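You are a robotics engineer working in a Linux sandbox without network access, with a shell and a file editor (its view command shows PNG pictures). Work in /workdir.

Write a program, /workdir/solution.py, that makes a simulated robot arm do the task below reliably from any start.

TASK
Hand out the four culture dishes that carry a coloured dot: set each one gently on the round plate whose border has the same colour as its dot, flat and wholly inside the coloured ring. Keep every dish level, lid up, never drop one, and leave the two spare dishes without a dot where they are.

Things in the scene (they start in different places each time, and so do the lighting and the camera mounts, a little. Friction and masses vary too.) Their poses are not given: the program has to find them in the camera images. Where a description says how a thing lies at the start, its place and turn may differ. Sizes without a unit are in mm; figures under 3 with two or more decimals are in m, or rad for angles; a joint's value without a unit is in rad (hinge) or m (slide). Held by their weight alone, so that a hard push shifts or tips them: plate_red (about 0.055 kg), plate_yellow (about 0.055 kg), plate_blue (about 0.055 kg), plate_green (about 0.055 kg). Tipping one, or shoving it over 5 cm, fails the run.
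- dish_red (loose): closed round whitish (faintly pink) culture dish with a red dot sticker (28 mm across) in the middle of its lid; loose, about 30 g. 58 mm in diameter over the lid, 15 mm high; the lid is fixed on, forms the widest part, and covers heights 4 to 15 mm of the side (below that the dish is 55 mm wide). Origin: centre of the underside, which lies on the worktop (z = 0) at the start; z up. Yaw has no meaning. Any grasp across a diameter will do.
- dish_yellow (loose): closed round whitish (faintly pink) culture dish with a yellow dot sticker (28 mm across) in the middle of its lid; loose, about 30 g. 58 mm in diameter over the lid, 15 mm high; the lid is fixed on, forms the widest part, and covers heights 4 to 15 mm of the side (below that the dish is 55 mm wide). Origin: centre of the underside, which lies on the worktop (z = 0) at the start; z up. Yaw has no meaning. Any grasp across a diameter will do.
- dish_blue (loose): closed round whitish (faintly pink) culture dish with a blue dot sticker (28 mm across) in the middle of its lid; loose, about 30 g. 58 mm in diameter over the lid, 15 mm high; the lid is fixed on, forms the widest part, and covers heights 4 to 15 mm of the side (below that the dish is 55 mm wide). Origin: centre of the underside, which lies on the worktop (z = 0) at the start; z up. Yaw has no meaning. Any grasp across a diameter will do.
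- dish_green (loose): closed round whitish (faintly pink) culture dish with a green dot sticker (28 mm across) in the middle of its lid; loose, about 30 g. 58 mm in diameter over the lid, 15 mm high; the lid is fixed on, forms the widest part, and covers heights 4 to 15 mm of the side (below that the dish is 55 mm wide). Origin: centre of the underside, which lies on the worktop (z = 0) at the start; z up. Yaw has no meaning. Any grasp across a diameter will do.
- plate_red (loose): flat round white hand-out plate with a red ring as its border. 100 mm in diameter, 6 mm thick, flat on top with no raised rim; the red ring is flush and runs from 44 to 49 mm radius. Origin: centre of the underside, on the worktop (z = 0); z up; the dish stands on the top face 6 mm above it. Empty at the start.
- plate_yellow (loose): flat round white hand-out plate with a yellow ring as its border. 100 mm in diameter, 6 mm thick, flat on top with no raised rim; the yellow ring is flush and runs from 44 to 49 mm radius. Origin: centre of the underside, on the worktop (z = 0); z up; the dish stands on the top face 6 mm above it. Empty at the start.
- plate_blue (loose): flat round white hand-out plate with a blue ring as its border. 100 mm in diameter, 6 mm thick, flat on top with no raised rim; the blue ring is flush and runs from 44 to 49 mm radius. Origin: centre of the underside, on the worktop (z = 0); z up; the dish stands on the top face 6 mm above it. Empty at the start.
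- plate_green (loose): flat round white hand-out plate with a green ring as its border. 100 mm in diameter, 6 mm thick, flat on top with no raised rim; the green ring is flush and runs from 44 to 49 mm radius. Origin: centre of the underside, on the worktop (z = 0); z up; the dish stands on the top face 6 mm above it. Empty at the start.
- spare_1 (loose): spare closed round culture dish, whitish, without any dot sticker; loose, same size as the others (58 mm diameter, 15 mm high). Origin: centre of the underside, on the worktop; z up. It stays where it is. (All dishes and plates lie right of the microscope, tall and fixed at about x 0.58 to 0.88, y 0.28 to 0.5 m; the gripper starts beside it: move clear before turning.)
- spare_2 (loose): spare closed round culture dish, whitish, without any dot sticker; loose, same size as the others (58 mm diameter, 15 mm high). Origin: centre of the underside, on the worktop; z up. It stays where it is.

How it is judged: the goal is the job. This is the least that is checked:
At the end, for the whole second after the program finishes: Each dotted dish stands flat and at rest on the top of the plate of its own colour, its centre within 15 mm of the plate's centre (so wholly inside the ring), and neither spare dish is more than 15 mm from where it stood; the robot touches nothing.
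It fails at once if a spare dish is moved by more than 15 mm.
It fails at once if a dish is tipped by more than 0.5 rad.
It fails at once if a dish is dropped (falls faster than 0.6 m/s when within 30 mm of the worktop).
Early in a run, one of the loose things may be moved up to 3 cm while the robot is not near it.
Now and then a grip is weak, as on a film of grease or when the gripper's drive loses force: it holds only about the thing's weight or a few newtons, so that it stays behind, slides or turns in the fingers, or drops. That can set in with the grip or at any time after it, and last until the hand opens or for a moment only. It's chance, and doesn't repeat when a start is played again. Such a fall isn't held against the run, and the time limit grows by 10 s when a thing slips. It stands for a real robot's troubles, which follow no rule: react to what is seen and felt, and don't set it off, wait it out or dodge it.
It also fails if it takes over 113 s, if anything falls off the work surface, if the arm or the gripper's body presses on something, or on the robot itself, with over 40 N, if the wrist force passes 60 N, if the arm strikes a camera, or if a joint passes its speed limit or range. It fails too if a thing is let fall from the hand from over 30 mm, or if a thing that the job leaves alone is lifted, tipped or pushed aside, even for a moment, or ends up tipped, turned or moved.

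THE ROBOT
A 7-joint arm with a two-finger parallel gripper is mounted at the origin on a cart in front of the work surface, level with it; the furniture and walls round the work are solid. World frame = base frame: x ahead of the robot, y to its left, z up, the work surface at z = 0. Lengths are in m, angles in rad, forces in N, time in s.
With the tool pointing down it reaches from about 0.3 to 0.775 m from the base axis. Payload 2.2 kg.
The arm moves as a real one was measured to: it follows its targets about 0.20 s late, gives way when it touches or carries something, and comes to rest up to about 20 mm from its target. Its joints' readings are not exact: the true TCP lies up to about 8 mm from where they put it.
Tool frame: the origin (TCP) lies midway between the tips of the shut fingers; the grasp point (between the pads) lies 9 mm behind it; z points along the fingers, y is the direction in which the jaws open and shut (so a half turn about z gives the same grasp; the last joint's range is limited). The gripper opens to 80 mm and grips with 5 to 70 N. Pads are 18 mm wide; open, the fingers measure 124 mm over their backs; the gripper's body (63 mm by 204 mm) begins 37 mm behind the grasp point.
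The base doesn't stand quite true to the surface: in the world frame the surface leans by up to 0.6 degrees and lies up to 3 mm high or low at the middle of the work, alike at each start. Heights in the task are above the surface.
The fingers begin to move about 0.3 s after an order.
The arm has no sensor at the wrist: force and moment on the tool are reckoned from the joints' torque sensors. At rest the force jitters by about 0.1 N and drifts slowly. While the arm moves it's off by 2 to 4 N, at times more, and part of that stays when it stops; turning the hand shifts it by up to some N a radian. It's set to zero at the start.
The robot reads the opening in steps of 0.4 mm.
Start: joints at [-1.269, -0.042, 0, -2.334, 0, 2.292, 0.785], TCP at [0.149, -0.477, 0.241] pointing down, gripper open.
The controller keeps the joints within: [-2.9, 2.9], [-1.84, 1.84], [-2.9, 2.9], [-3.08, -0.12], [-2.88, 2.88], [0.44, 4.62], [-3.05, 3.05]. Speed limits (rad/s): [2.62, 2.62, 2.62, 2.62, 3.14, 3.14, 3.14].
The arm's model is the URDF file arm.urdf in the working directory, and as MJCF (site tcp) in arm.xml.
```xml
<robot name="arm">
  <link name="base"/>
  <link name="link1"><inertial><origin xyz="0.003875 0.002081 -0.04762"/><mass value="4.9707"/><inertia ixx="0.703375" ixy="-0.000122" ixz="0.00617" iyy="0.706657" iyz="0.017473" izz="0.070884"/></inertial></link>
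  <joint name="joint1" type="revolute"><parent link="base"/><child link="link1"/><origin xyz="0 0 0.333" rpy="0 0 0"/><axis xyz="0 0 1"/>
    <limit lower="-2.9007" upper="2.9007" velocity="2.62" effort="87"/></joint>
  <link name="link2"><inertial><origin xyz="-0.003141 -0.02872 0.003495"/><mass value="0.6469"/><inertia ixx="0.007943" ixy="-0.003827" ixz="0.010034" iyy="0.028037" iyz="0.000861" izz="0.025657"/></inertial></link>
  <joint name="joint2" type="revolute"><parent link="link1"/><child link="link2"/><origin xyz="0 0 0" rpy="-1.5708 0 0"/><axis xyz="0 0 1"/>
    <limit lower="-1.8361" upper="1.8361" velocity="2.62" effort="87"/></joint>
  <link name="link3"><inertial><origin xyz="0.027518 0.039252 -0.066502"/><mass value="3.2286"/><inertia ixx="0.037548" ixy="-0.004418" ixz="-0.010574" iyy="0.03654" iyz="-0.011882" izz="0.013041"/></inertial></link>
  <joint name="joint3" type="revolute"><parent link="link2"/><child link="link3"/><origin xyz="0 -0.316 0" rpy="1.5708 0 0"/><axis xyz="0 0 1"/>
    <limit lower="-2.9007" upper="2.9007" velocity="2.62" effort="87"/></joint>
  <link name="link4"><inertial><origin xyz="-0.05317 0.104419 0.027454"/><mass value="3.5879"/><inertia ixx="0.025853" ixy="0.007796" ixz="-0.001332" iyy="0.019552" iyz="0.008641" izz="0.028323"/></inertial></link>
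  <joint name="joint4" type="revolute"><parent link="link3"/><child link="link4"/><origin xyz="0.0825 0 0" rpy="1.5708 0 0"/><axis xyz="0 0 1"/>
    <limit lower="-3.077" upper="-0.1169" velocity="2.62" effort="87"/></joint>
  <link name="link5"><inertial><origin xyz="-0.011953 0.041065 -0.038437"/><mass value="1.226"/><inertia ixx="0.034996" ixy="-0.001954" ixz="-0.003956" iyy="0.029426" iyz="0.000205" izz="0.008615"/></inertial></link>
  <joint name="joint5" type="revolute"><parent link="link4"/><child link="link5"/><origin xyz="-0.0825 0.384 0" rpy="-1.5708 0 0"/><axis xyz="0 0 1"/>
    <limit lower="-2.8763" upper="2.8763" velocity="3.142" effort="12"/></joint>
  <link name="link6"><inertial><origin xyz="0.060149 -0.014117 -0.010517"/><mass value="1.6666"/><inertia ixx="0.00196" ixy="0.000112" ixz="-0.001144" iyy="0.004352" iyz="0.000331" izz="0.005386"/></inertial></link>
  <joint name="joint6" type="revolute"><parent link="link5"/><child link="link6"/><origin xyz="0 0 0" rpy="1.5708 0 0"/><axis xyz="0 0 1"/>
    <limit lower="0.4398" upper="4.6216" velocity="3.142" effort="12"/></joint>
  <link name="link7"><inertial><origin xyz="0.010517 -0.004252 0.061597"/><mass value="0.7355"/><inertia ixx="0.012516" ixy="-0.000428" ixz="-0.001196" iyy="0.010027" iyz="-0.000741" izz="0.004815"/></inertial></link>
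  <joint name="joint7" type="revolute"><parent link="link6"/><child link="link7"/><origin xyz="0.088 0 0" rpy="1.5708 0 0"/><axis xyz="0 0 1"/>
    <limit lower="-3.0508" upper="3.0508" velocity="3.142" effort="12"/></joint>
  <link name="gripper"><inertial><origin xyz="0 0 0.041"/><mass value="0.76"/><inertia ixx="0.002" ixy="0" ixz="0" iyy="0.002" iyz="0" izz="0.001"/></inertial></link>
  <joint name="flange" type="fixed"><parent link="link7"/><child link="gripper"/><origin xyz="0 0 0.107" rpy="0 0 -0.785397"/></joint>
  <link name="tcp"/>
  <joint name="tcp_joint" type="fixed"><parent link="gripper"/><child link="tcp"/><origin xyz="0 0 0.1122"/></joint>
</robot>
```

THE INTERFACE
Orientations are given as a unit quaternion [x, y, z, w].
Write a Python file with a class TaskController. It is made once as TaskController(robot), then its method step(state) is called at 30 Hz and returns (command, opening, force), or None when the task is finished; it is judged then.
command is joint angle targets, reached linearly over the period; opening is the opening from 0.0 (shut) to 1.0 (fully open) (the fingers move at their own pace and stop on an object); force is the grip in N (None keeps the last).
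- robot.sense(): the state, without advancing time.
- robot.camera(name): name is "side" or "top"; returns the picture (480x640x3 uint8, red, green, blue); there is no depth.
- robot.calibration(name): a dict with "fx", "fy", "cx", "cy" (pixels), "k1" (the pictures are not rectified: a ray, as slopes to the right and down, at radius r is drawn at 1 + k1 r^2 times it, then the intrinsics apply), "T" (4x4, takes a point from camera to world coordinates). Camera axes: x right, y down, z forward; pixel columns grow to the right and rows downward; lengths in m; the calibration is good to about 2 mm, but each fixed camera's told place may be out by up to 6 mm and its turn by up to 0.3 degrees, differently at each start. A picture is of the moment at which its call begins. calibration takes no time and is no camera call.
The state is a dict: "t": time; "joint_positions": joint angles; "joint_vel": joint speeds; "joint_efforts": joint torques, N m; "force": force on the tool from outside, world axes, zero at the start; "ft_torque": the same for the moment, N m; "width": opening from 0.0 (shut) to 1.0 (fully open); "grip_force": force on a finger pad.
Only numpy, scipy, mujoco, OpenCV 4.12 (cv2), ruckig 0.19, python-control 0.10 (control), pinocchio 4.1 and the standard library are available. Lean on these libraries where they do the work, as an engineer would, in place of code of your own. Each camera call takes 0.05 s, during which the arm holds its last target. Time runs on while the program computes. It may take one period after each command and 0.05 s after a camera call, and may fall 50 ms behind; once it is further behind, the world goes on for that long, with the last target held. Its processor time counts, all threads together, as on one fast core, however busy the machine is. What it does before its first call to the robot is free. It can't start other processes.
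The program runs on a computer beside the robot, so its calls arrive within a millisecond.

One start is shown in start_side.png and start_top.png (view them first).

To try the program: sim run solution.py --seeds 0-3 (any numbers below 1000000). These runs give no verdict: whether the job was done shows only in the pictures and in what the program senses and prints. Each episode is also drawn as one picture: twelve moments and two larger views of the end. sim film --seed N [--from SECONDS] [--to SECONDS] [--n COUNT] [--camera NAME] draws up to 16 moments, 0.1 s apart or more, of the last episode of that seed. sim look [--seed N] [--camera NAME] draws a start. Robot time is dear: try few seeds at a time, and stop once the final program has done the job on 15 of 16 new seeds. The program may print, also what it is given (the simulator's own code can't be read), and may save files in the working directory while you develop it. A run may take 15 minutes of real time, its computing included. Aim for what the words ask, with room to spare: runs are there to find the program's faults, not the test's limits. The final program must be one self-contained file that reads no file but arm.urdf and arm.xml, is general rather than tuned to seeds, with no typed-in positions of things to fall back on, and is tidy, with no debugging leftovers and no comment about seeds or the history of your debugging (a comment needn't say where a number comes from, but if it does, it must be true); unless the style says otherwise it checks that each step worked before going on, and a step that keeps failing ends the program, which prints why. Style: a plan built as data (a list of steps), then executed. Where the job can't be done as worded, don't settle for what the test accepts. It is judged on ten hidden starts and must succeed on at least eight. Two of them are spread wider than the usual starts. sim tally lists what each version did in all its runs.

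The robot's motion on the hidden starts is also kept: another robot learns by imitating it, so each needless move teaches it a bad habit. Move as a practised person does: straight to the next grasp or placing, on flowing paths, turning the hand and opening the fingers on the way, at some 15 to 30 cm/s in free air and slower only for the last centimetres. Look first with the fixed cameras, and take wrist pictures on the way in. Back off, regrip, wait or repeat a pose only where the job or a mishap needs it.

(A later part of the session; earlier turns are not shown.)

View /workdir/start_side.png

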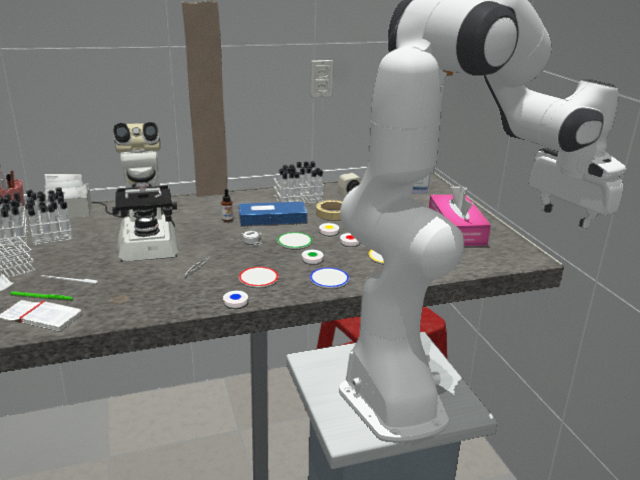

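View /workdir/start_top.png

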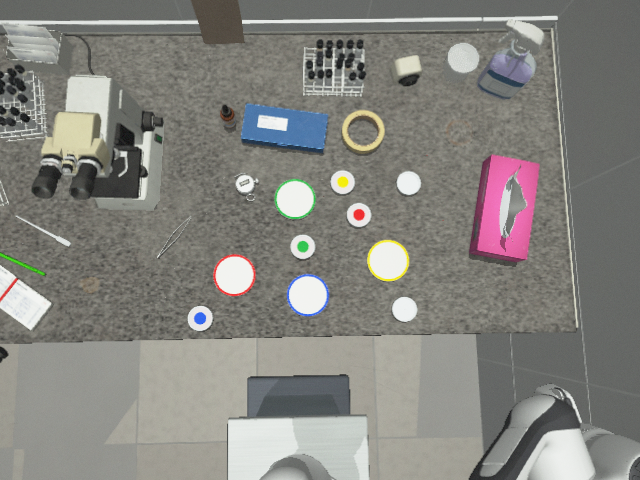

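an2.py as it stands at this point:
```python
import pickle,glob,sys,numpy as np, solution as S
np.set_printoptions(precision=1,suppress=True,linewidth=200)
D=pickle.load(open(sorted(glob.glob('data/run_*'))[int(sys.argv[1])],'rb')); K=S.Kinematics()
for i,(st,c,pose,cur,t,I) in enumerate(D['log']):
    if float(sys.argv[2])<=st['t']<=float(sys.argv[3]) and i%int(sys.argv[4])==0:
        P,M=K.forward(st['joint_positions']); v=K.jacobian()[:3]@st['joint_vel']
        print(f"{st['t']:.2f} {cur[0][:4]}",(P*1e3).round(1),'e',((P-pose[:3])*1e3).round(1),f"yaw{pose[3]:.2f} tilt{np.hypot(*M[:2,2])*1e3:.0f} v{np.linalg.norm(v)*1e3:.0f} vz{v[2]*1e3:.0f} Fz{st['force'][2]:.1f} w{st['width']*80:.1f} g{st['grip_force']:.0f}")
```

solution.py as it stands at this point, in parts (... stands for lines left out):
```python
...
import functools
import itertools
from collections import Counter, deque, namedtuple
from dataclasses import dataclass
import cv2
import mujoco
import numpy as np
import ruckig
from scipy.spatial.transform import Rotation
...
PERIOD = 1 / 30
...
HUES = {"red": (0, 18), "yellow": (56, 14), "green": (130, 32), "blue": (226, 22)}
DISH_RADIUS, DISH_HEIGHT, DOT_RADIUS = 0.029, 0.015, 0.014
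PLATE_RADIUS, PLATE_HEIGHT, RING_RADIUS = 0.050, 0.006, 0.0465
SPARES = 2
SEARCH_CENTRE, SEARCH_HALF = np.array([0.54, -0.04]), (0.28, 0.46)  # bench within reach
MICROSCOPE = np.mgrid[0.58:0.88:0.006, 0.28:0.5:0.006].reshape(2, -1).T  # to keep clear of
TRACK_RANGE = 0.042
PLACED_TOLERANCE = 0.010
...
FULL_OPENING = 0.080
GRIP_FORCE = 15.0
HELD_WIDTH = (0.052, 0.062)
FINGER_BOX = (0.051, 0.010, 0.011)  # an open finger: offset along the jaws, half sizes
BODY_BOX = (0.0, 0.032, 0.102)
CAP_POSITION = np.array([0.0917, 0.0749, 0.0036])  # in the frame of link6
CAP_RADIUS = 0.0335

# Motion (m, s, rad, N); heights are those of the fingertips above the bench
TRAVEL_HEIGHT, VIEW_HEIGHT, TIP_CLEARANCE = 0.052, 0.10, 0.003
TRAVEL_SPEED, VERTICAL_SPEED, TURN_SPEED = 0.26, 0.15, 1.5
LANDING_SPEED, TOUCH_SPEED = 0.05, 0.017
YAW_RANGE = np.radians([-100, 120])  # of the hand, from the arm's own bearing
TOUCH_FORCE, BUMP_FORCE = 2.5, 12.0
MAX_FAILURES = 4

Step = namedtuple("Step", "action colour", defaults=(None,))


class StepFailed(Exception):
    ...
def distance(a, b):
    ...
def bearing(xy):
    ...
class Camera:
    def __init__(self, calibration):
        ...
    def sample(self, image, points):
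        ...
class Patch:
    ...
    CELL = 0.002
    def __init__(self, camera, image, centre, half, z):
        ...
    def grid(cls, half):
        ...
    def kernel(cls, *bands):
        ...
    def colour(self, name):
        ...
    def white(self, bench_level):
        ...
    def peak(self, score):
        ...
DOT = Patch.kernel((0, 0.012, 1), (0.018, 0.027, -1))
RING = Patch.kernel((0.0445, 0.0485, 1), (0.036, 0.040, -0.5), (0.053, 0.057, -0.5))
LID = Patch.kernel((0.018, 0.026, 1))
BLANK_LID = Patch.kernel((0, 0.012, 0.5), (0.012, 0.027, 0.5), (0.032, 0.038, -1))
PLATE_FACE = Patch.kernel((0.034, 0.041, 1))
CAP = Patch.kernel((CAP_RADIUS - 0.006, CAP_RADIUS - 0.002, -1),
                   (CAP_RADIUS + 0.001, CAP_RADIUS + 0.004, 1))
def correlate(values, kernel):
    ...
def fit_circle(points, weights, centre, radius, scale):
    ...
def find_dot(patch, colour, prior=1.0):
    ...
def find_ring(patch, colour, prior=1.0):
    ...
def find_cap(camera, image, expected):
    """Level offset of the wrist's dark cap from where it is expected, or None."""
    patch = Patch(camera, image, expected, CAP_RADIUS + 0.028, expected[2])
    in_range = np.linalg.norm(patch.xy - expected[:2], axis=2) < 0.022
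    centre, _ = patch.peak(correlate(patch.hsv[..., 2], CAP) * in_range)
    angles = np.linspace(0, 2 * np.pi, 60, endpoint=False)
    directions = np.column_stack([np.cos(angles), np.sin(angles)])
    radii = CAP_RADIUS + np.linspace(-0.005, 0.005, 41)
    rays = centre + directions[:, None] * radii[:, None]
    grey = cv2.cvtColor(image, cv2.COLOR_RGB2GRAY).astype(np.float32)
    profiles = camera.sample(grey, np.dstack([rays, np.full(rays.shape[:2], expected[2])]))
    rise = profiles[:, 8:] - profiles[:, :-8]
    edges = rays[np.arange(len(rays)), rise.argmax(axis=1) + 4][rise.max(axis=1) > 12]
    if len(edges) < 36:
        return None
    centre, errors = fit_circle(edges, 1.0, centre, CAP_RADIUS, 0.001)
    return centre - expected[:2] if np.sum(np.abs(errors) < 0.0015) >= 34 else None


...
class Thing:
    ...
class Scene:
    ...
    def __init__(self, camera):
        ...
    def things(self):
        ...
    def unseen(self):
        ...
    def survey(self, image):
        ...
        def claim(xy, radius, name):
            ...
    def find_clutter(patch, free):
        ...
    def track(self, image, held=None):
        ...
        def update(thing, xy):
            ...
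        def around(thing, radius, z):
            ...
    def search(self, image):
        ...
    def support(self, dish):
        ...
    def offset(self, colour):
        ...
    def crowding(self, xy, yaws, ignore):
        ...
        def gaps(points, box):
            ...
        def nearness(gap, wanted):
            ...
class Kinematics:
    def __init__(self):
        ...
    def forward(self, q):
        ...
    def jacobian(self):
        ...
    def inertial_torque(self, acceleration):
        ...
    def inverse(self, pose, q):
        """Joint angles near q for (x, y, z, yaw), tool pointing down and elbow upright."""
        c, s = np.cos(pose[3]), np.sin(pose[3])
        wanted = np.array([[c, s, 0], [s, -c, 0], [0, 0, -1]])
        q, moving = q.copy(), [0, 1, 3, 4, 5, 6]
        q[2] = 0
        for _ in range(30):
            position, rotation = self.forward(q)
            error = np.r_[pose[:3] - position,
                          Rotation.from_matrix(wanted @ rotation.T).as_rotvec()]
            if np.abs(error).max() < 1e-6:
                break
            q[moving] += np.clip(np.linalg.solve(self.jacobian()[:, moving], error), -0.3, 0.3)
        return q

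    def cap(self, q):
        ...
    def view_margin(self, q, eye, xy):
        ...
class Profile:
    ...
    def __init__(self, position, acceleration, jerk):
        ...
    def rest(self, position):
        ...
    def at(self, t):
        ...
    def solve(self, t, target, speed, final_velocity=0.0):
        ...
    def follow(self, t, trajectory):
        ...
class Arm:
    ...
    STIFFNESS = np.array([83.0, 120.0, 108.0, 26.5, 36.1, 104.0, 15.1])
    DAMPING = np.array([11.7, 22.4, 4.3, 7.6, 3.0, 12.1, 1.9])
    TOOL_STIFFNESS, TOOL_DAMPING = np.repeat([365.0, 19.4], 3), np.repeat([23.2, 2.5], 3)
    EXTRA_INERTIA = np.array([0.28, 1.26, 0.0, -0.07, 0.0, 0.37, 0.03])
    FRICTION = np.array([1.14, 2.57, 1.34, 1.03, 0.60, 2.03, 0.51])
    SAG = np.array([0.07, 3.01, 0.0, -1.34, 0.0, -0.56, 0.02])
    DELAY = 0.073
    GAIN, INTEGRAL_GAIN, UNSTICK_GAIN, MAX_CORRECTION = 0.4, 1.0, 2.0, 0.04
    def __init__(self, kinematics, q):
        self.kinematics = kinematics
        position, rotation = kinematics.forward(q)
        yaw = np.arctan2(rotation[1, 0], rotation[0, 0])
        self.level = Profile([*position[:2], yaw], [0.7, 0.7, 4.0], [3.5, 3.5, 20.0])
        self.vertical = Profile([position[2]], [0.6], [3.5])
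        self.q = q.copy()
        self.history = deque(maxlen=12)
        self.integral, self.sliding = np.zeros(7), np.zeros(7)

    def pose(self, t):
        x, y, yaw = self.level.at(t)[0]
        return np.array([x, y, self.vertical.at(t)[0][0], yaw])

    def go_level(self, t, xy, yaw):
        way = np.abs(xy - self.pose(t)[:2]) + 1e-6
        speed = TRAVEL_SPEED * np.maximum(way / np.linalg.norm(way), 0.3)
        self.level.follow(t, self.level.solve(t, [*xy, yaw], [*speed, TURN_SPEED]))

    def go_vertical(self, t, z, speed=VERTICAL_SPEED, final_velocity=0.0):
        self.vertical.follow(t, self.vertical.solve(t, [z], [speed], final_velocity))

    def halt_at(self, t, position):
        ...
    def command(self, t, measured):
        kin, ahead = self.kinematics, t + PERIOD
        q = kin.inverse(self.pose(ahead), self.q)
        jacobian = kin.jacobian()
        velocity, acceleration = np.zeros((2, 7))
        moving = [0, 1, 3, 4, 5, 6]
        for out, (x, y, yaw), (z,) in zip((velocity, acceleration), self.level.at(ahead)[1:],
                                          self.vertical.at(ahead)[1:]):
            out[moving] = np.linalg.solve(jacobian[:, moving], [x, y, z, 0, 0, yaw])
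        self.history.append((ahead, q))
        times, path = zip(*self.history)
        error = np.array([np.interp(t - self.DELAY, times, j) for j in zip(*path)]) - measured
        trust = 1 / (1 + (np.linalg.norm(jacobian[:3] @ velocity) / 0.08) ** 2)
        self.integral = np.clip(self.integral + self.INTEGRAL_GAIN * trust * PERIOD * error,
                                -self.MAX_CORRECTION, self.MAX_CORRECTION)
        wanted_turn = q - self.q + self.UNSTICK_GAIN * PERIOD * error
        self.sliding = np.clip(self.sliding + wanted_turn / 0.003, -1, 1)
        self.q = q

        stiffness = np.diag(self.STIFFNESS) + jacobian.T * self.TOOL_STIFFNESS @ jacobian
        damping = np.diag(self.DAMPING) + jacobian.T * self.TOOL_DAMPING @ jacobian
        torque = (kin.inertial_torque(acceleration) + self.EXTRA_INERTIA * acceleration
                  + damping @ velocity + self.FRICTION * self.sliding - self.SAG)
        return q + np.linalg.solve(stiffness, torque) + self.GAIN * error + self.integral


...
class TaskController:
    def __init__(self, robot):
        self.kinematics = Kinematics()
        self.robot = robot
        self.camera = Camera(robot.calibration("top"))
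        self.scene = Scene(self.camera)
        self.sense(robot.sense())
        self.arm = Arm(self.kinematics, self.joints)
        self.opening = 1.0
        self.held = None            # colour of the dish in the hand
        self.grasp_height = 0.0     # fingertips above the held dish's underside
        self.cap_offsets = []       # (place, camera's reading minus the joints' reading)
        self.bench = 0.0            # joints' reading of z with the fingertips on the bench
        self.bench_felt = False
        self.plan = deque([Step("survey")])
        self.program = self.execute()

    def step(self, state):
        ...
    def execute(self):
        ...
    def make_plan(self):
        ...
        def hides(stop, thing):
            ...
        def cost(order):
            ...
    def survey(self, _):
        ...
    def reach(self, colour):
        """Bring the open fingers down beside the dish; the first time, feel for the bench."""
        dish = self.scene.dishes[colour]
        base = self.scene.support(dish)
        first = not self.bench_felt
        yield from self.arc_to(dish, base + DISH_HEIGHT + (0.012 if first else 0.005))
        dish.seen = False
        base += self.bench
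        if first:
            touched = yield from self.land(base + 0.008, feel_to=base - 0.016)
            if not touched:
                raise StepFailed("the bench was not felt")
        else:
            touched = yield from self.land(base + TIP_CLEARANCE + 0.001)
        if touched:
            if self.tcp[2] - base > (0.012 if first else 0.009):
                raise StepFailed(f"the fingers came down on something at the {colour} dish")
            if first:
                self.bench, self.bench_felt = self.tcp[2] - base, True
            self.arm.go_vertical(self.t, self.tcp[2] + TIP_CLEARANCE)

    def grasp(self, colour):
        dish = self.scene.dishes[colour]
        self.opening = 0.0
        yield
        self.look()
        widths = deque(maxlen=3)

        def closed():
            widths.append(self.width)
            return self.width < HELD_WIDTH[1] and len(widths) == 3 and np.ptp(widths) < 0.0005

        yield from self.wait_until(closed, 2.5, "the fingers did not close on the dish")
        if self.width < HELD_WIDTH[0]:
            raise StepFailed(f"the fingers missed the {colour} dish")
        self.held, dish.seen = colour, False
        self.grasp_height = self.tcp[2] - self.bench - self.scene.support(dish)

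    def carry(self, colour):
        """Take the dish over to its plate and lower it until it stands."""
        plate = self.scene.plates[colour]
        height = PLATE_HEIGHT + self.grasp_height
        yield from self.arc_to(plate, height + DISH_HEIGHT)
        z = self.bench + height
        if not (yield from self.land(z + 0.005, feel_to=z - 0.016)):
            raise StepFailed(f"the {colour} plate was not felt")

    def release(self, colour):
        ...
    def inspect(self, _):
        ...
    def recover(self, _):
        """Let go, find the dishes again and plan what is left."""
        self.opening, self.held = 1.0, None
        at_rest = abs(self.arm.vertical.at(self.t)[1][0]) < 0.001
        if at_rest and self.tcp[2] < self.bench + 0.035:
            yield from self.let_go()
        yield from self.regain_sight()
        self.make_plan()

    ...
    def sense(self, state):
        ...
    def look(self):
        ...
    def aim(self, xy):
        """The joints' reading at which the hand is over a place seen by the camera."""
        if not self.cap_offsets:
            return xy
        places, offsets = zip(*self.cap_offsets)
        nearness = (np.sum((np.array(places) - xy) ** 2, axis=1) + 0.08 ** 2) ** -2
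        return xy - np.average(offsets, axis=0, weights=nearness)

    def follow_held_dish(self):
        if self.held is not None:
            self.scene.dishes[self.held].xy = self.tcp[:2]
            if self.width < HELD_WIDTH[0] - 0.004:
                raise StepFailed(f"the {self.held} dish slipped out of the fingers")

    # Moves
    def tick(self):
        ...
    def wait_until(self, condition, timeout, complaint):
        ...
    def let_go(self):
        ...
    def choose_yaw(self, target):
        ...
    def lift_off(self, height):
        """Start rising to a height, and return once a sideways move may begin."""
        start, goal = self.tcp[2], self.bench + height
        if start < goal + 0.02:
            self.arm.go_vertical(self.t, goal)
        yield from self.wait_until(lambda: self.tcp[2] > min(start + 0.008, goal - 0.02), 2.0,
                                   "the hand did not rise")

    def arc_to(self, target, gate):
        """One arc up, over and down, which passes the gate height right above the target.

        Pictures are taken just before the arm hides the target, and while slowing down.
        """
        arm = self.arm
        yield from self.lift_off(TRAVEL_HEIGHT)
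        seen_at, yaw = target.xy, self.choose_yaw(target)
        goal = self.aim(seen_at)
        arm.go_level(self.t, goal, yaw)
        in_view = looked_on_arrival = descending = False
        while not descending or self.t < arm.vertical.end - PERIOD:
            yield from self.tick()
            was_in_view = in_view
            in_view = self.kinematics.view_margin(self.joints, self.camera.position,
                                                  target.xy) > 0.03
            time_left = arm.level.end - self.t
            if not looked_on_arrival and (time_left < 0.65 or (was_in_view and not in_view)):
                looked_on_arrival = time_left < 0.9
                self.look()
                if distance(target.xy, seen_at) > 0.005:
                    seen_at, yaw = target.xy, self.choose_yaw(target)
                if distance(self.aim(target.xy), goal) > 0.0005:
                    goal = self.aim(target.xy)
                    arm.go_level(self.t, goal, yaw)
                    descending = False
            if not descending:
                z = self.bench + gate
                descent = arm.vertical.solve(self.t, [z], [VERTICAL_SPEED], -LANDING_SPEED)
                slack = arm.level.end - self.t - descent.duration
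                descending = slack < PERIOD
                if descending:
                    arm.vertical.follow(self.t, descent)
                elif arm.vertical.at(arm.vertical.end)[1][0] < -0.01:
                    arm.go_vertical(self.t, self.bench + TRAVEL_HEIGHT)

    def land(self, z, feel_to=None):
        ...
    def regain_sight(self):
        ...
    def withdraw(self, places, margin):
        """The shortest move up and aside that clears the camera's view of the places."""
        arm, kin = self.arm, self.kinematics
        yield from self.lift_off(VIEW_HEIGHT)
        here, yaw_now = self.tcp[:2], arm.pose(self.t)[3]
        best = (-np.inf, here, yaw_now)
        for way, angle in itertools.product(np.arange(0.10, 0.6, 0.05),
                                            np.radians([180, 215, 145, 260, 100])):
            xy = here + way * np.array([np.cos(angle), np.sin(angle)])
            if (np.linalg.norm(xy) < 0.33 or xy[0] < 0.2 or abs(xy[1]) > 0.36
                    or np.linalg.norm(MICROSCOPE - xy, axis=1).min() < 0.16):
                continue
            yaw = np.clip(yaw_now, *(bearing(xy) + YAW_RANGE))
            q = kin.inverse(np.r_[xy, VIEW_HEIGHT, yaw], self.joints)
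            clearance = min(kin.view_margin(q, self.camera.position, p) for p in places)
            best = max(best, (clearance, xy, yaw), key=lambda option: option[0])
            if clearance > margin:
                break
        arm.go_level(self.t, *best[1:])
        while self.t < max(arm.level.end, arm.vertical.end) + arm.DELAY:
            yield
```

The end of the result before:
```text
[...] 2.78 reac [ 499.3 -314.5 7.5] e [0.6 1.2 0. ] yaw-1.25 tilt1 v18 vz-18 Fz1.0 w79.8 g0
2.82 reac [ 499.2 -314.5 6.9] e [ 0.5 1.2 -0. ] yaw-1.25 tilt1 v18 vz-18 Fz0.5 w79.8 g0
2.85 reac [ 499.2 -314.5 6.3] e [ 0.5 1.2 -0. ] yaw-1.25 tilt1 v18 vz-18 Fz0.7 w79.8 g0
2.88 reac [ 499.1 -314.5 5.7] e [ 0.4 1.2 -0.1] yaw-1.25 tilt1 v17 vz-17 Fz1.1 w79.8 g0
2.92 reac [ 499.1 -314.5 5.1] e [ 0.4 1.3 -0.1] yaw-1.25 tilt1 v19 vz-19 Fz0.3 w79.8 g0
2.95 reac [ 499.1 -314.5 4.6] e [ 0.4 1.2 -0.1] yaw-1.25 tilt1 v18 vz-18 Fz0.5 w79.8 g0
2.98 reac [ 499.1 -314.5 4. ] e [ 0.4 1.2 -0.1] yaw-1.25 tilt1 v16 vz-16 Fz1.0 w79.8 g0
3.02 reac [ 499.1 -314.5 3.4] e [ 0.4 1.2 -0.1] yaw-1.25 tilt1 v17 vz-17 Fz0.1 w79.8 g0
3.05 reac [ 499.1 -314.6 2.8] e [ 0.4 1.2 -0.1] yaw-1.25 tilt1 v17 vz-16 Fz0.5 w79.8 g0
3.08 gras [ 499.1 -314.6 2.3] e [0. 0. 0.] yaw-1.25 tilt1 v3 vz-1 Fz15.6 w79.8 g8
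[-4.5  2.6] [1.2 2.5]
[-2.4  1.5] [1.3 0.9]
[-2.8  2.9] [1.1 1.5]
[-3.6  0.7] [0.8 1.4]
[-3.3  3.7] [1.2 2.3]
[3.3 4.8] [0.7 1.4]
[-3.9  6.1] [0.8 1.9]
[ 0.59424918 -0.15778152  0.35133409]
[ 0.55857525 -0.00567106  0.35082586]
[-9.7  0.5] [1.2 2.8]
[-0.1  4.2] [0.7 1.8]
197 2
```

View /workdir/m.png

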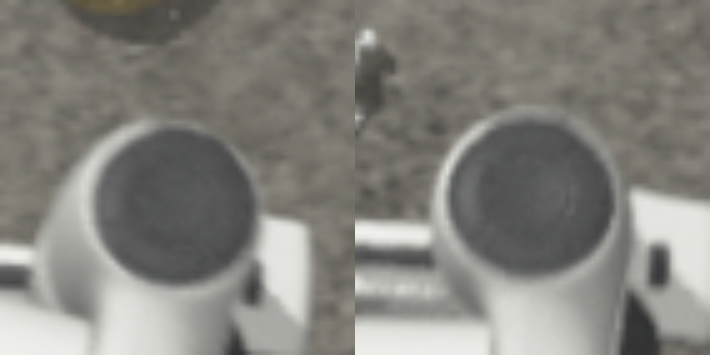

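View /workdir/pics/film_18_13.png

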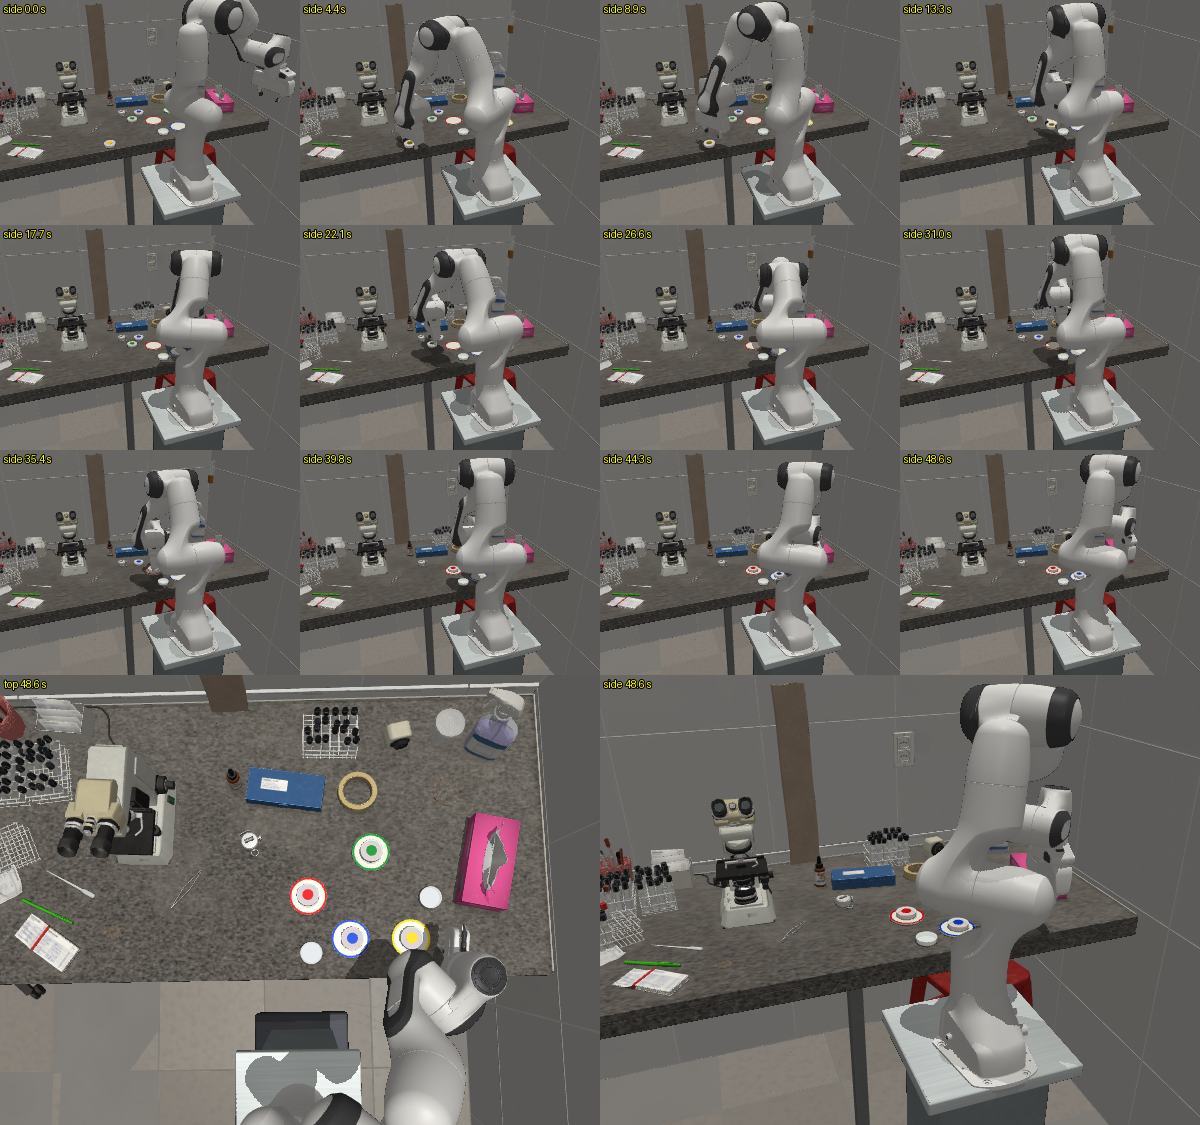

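```bash
cd /workdir; python - <<'E'
import re
s=open('solution.py').read()
def rep(a,b):
    global s
    assert a in s,a
    s=s.replace(a,b)
rep("np.sum(np.abs(errors) < 0.0015) >= 34","np.sum(np.abs(errors) < 0.002) >= 32")
rep('''    def pose(self, t):
        x, y, yaw = self.level.at(t)[0]
        return np.array([x, y, self.vertical.at(t)[0][0], yaw])
''','''    def pose(self, t):
        """(x, y, z, yaw) on the path, which is bent outwards where it would near the base."""
        x, y, yaw = self.level.at(t)[0]
        radius, ease = np.hypot(x, y), 0.05
        depth = np.clip(INNER_REACH - radius, 0, ease)
        scale = (max(radius, INNER_REACH - ease) + depth ** 2 / (2 * ease)) / radius
        return np.array([x * scale, y * scale, self.vertical.at(t)[0][0], yaw])
''')
rep('''        kin, ahead = self.kinematics, t + PERIOD
        q = kin.inverse(self.pose(ahead), self.q)
        jacobian = kin.jacobian()
        velocity, acceleration = np.zeros((2, 7))
        moving = [0, 1, 3, 4, 5, 6]
        for out, (x, y, yaw), (z,) in zip((velocity, acceleration), self.level.at(ahead)[1:],
                                          self.vertical.at(ahead)[1:]):
            out[moving] = np.linalg.solve(jacobian[:, moving], [x, y, z, 0, 0, yaw])
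        self.history.append((ahead, q))
''','''        """Joint targets for the period that begins at t."""
        kin = self.kinematics
        now, ahead, beyond = (self.pose(t + n * PERIOD) for n in range(3))
        q = kin.inverse(ahead, self.q)
        jacobian = kin.jacobian()
        to_joints = np.zeros((7, 4))
        to_joints[MOVING_JOINTS] = np.linalg.inv(jacobian[:, MOVING_JOINTS])[:, [0, 1, 2, 5]]
        velocity = to_joints @ (beyond - now) / (2 * PERIOD)
        acceleration = to_joints @ (beyond - 2 * ahead + now) / PERIOD ** 2

        self.history.append((t + PERIOD, q))
''')
rep('''        q, moving = q.copy(), [0, 1, 3, 4, 5, 6]
''','''        q = q.copy()
''')
rep("            q[moving] += np.clip(np.linalg.solve(self.jacobian()[:, moving], error), -0.3, 0.3)\n","            turn = np.linalg.solve(self.jacobian()[:, MOVING_JOINTS], error)\n            q[MOVING_JOINTS] += np.clip(turn, -0.3, 0.3)\n")
rep("TOUCH_FORCE, BUMP","INNER_REACH = 0.34\nBENCH_SLOPE = np.array([0.0, 0.006])  # rise per metre along x and y, by the joints' readings\nMOVING_JOINTS = [0, 1, 3, 4, 5, 6]\nTOUCH_FORCE, BUMP")
rep("np.linalg.norm(xy) < 0.33 or","np.linalg.norm(xy) < INNER_REACH or")
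rep("        self.bench = 0.0            # joints' reading of z with the fingertips on the bench\n        self.bench_felt = False\n","        self.bench_touch = None     # joints' reading of the TCP when it touched the bench\n")
rep("first = not self.bench_felt","first = self.bench_touch is None")
rep("base += self.bench\n","base += self.bench(dish.xy)\n")
rep("self.bench, self.bench_felt = self.tcp[2] - base, True","self.bench_touch = self.tcp")
rep("self.tcp[2] - self.bench - self.scene","self.tcp[2] - self.bench(dish.xy) - self.scene")
rep("z = self.bench + height","z = self.bench(plate.xy) + height")
rep("self.bench + 0.035","self.bench(self.tcp[:2]) + 0.035")
rep("self.tcp[2], self.bench + height","self.tcp[2], self.bench(self.tcp[:2]) + height")
rep("z = self.bench + gate","z = self.bench(target.xy) + gate")
rep("self.bench + TRAVEL_HEIGHT","self.bench(target.xy) + TRAVEL_HEIGHT")
rep('''    def follow_held_dish(self):
''','''    def bench(self, xy):
        """The joints' reading of z at which the fingertips touch the bench."""
        if self.bench_touch is None:
            return 0.0
        return self.bench_touch[2] + BENCH_SLOPE @ (xy - self.bench_touch[:2])

    def follow_held_dish(self):
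''')
# the first contact is a bench touch only if it is not at lid height
open('solution.py','w').write(s)
l=open('logger.txt').read().replace("bench=s.bench","bench=s.bench_touch").replace("round(s.bench*1e3,1)","s.bench_touch"); open('logger.txt','w').write(l)
E
python - <<'E'
import pickle,glob,numpy as np,cv2,solution as S
np.set_printoptions(precision=2,suppress=True,linewidth=200)
K=S.Kinematics(); q0=np.array([-1.269,-.042,0,-2.334,0,2.292,.785])
for r,z in((.315,.24),(.315,.05),(.34,0),(.775,0),(.775,.055),(.79,.055)): print(r,z,K.inverse([r,0,z,0],K.inverse([.5,0,.1,0],q0)))
miss=n=0
for f in sorted(glob.glob('data/run_*')):
    D=pickle.load(open(f,'rb')); cam=S.Camera(D['cal']['top'])
    for _,st,im in D['pics'][1:]: n+=1; miss+=S.find_cap(cam,im,K.cap(st['joint_positions'])) is None
    sc=S.Scene(cam); sc.survey(D['pics'][0][2]); print('spare shift',[round(S.distance(a.xy,b)*1e3,1) for a,b in zip(sc.spares,D['final'][8:])],end='; ')
print(miss,n)
E
sed -n '/^class TaskController/,$p' solution.py
```

```text
0.315 0.24 [-0.   -0.65  0.   -2.89 -0.    2.25  0.79]
0.315 0.05 [-0.    0.07  0.   -2.97 -0.    3.04  0.79]
0.34 0 [ 0.    0.33  0.   -2.84  0.    3.17  0.79]
0.775 0 [ 0.    1.2   0.   -0.98 -0.    2.18  0.79]
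0.775 0.055 [ 0.    1.08  0.   -1.05 -0.    2.13  0.79]
0.79 0.055 [ 0.    1.18  0.   -0.88 -0.    2.05  0.79]
spare shift [0.0, 0.0]; spare shift [0.0, 0.0]; spare shift [0.0, 0.0]; spare shift [0.0, 0.0]; spare shift [0.0, 2.0]; spare shift [0.0, 0.0]; spare shift [0.0, 2.0]; spare shift [0.0, 0.0]; spare shift [4.5, 2.0]; spare shift [0.0, 0.0]; spare shift [0.0, 0.0]; spare shift [0.0, 0.0]; spare shift [0.0, 0.0]; spare shift [0.0, 0.0]; 0 294
class TaskController:
    def __init__(self, robot):
        self.kinematics = Kinematics()
        self.robot = robot
        self.camera = Camera(robot.calibration("top"))
        self.scene = Scene(self.camera)
        self.sense(robot.sense())
        self.arm = Arm(self.kinematics, self.joints)
        self.opening = 1.0
        self.held = None            # colour of the dish in the hand
        self.grasp_height = 0.0     # fingertips above the held dish's underside
        self.cap_offsets = []       # (place, camera's reading minus the joints' reading)
        self.bench_touch = None     # joints' reading of the TCP when it touched the bench
        self.plan = deque([Step("survey")])
        self.program = self.execute()

    def step(self, state):
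        self.sense(state)
        if next(self.program, "finished") == "finished":
            return None
        return self.arm.command(self.t, self.joints), self.opening, GRIP_FORCE

    def execute(self):
        """Run the plan; each yield is one control period."""
        failures = Counter()
        while self.plan:
            step = self.plan.popleft()
            try:
                yield from getattr(self, step.action)(step.colour)
            except StepFailed as reason:
                print(f"{self.t:.1f} s: {step.action} failed: {reason}")
                failures[step] += 1
                if failures[step] >= MAX_FAILURES:
                    print(f"Giving up: {step.action} keeps failing ({reason}).")
                    return
                self.plan = deque([step if step.action == "survey" else Step("recover")])
        print(f"{self.t:.1f} s: done; dishes seen off their plates' centres by",
              ", ".join(f"{c} {1000 * self.scene.offset(c):.1f} mm" for c in HUES))

    def make_plan(self):
        """Steps for the dishes still to be handed out, in the order of least travel."""
        dishes, plates = self.scene.dishes, self.scene.plates
        due = [c for c in HUES if self.scene.offset(c) > PLACED_TOLERANCE]

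        @functools.cache
        def hides(stop, thing):
            pose = np.r_[stop.xy, 0, bearing(stop.xy)]
            q = self.kinematics.inverse(pose, self.joints)
            return self.kinematics.view_margin(q, self.camera.position, thing.xy) < 0.015

        def cost(order):
            """Travel, with extra for early goals that the arm hides and for occupied plates."""
            stops = [thing for c in order for thing in (dishes[c], plates[c])]
            legs = np.diff([self.tcp[:2], *(stop.xy for stop in stops)], axis=0)
            hidden = sum(extra * hides(*leg)
                         for extra, leg in zip((0.3, 0.1), itertools.pairwise(stops)))
            occupied = sum(distance(dishes[later].xy, plates[c].xy) < PLATE_RADIUS + DISH_RADIUS
                           for c, later in itertools.combinations(order, 2))
            return np.linalg.norm(legs, axis=1).sum() + hidden + 10 * occupied

        order = min(itertools.permutations(due), key=cost)
        self.plan = deque(Step(action, c) for c in order
                          for action in ("reach", "grasp", "carry", "release"))
        self.plan.append(Step("inspect"))

    # Steps

    def survey(self, _):
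        yield
        self.scene.survey(self.robot.camera("top"))
        self.sense(self.robot.sense())
        self.make_plan()

    def reach(self, colour):
        """Bring the open fingers down beside the dish; the first time, feel for the bench."""
        dish = self.scene.dishes[colour]
        base = self.scene.support(dish)
        first = self.bench_touch is None
        yield from self.arc_to(dish, base + DISH_HEIGHT + (0.012 if first else 0.005))
        dish.seen = False
        base += self.bench(dish.xy)
        if first:
            touched = yield from self.land(base + 0.008, feel_to=base - 0.016)
            if not touched:
                raise StepFailed("the bench was not felt")
        else:
            touched = yield from self.land(base + TIP_CLEARANCE + 0.001)
        if touched:
            if self.tcp[2] - base > (0.012 if first else 0.009):
                raise StepFailed(f"the fingers came down on something at the {colour} dish")
            if first:
                self.bench_touch = self.tcp
            self.arm.go_vertical(self.t, self.tcp[2] + TIP_CLEARANCE)

    def grasp(self, colour):
        dish = self.scene.dishes[colour]
        self.opening = 0.0
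        yield
        self.look()
        widths = deque(maxlen=3)

        def closed():
            widths.append(self.width)
            return self.width < HELD_WIDTH[1] and len(widths) == 3 and np.ptp(widths) < 0.0005

        yield from self.wait_until(closed, 2.5, "the fingers did not close on the dish")
        if self.width < HELD_WIDTH[0]:
            raise StepFailed(f"the fingers missed the {colour} dish")
        self.held, dish.seen = colour, False
        self.grasp_height = self.tcp[2] - self.bench(dish.xy) - self.scene.support(dish)

    def carry(self, colour):
        """Take the dish over to its plate and lower it until it stands."""
        plate = self.scene.plates[colour]
        height = PLATE_HEIGHT + self.grasp_height
        yield from self.arc_to(plate, height + DISH_HEIGHT)
        z = self.bench(plate.xy) + height
        if not (yield from self.land(z + 0.005, feel_to=z - 0.016)):
            raise StepFailed(f"the {colour} plate was not felt")

    def release(self, colour):
        self.opening = 1.0
        yield
        self.look()
        self.held, self.scene.plates[colour].seen = None, False
        yield from self.let_go()

    def inspect(self, _):
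        """Draw back until what is not yet checked is in view, and check every dish."""
        yield from self.regain_sight()
        for colour in HUES:
            if self.scene.offset(colour) > PLACED_TOLERANCE:
                raise StepFailed(f"the {colour} dish is off the middle of its plate")

    def recover(self, _):
        """Let go, find the dishes again and plan what is left."""
        self.opening, self.held = 1.0, None
        at_rest = abs(self.arm.vertical.at(self.t)[1][0]) < 0.001
        if at_rest and self.tcp[2] < self.bench(self.tcp[:2]) + 0.035:
            yield from self.let_go()
        yield from self.regain_sight()
        self.make_plan()

    # Sensing

    def sense(self, state):
        self.t = state["t"]
        self.joints = np.asarray(state["joint_positions"])
        self.tcp = self.kinematics.forward(self.joints)[0]
        self.climb = self.kinematics.jacobian()[2] @ state["joint_vel"]
        self.upward_force = state["force"][2]
        self.width = state["width"] * FULL_OPENING

    def look(self):
        """Update the scene and the arm's offset from one picture."""
        self.sense(self.robot.sense())
        image = self.robot.camera("top")
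        self.scene.track(image, self.held)
        offset = find_cap(self.camera, image, self.kinematics.cap(self.joints))
        if offset is not None:
            self.cap_offsets.append((self.tcp[:2], offset))
        self.sense(self.robot.sense())
        return image

    def aim(self, xy):
        """The joints' reading at which the hand is over a place seen by the camera."""
        if not self.cap_offsets:
            return xy
        places, offsets = zip(*self.cap_offsets)
        nearness = (np.sum((np.array(places) - xy) ** 2, axis=1) + 0.08 ** 2) ** -2
        return xy - np.average(offsets, axis=0, weights=nearness)

    def bench(self, xy):
        """The joints' reading of z at which the fingertips touch the bench."""
        if self.bench_touch is None:
            return 0.0
        return self.bench_touch[2] + BENCH_SLOPE @ (xy - self.bench_touch[:2])

    def follow_held_dish(self):
        if self.held is not None:
            self.scene.dishes[self.held].xy = self.tcp[:2]
            if self.width < HELD_WIDTH[0] - 0.004:
                raise StepFailed(f"the {self.held} dish slipped out of the fingers")

    # Moves

    def tick(self):
        yield
        self.follow_held_dish()

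    def wait_until(self, condition, timeout, complaint):
        deadline = self.t + timeout
        while not condition():
            if self.t > deadline:
                raise StepFailed(complaint)
            yield from self.tick()

    def let_go(self):
        self.opening = 1.0
        yield from self.wait_until(lambda: self.width > HELD_WIDTH[1] + 0.002, 2.5,
                                   "the fingers did not open")

    def choose_yaw(self, target):
        """The least turn of the hand that leaves it room at the target."""
        yaws = bearing(target.xy) + np.linspace(*YAW_RANGE, 89)
        ignore = [target, self.scene.dishes.get(self.held)]
        if self.held or self.scene.support(target) > 0:  # the fingertips stay above the plates
            ignore += self.scene.plates.values()
        turn = np.abs(yaws - self.arm.pose(self.t)[3])
        return yaws[np.argmin(self.scene.crowding(target.xy, yaws, ignore) + 0.5 * turn)]

    def lift_off(self, height):
        """Start rising to a height, and return once a sideways move may begin."""
        start, goal = self.tcp[2], self.bench(self.tcp[:2]) + height
        if start < goal + 0.02:
            self.arm.go_vertical(self.t, goal)
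        yield from self.wait_until(lambda: self.tcp[2] > min(start + 0.008, goal - 0.02), 2.0,
                                   "the hand did not rise")

    def arc_to(self, target, gate):
        """One arc up, over and down, which passes the gate height right above the target.

        Pictures are taken just before the arm hides the target, and while slowing down.
        """
        arm = self.arm
        yield from self.lift_off(TRAVEL_HEIGHT)
        seen_at, yaw = target.xy, self.choose_yaw(target)
        goal = self.aim(seen_at)
        arm.go_level(self.t, goal, yaw)
        in_view = looked_on_arrival = descending = False
        while not descending or self.t < arm.vertical.end - PERIOD:
            yield from self.tick()
            was_in_view = in_view
            in_view = self.kinematics.view_margin(self.joints, self.camera.position,
                                                  target.xy) > 0.03
            time_left = arm.level.end - self.t
            if not looked_on_arrival and (time_left < 0.65 or (was_in_view and not in_view)):
                looked_on_arrival = time_left < 0.9
                self.look()
                if distance(target.xy, seen_at) > 0.005:
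                    seen_at, yaw = target.xy, self.choose_yaw(target)
                if distance(self.aim(target.xy), goal) > 0.0005:
                    goal = self.aim(target.xy)
                    arm.go_level(self.t, goal, yaw)
                    descending = False
            if not descending:
                z = self.bench(target.xy) + gate
                descent = arm.vertical.solve(self.t, [z], [VERTICAL_SPEED], -LANDING_SPEED)
                slack = arm.level.end - self.t - descent.duration
                descending = slack < PERIOD
                if descending:
                    arm.vertical.follow(self.t, descent)
                elif arm.vertical.at(arm.vertical.end)[1][0] < -0.01:
                    arm.go_vertical(self.t, self.bench(target.xy) + TRAVEL_HEIGHT)

    def land(self, z, feel_to=None):
        """Sink to z, and on to feel_to at a creep if given; True if something stops the hand."""
        arm = self.arm
        arm.go_vertical(self.t, z, LANDING_SPEED, 0.0 if feel_to is None else -TOUCH_SPEED)
        lowest = z + 0.003 if feel_to is None else feel_to
        forces = deque([self.upward_force], maxlen=12)
        while self.tcp[2] > lowest:
            yield from self.tick()
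            push = self.upward_force - np.median(forces)
            forces.append(self.upward_force)
            stalled = self.climb > -0.5 * TOUCH_SPEED
            held_back = (self.tcp[2] - arm.pose(self.t - arm.DELAY)[2] > 0.008
                         or (feel_to is None and self.t > arm.vertical.end + 0.3))
            if push > BUMP_FORCE or (stalled and (push > TOUCH_FORCE or held_back)):
                arm.halt_at(self.t, self.tcp)
                return True
        if feel_to is not None:
            arm.halt_at(self.t, self.tcp)
        return False

    def regain_sight(self):
        """Withdraw, further if need be, until everything handled has been sighted again."""
        for margin in (0.035, 0.10, 0.20):
            unseen = self.scene.unseen()
            if not unseen:
                return
            yield from self.withdraw([thing.xy for thing in unseen.values()], margin)
            self.scene.search(self.look())
        if self.scene.unseen():
            raise StepFailed("not to be seen: " + ", ".join(self.scene.unseen()))

    def withdraw(self, places, margin):
        """The shortest move up and aside that clears the camera's view of the places."""
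        arm, kin = self.arm, self.kinematics
        yield from self.lift_off(VIEW_HEIGHT)
        here, yaw_now = self.tcp[:2], arm.pose(self.t)[3]
        best = (-np.inf, here, yaw_now)
        for way, angle in itertools.product(np.arange(0.10, 0.6, 0.05),
                                            np.radians([180, 215, 145, 260, 100])):
            xy = here + way * np.array([np.cos(angle), np.sin(angle)])
            if (np.linalg.norm(xy) < INNER_REACH or xy[0] < 0.2 or abs(xy[1]) > 0.36
                    or np.linalg.norm(MICROSCOPE - xy, axis=1).min() < 0.16):
                continue
            yaw = np.clip(yaw_now, *(bearing(xy) + YAW_RANGE))
            q = kin.inverse(np.r_[xy, VIEW_HEIGHT, yaw], self.joints)
            clearance = min(kin.view_margin(q, self.camera.position, p) for p in places)
            best = max(best, (clearance, xy, yaw), key=lambda option: option[0])
            if clearance > margin:
                break
        arm.go_level(self.t, *best[1:])
        while self.t < max(arm.level.end, arm.vertical.end) + arm.DELAY:
            yield
```

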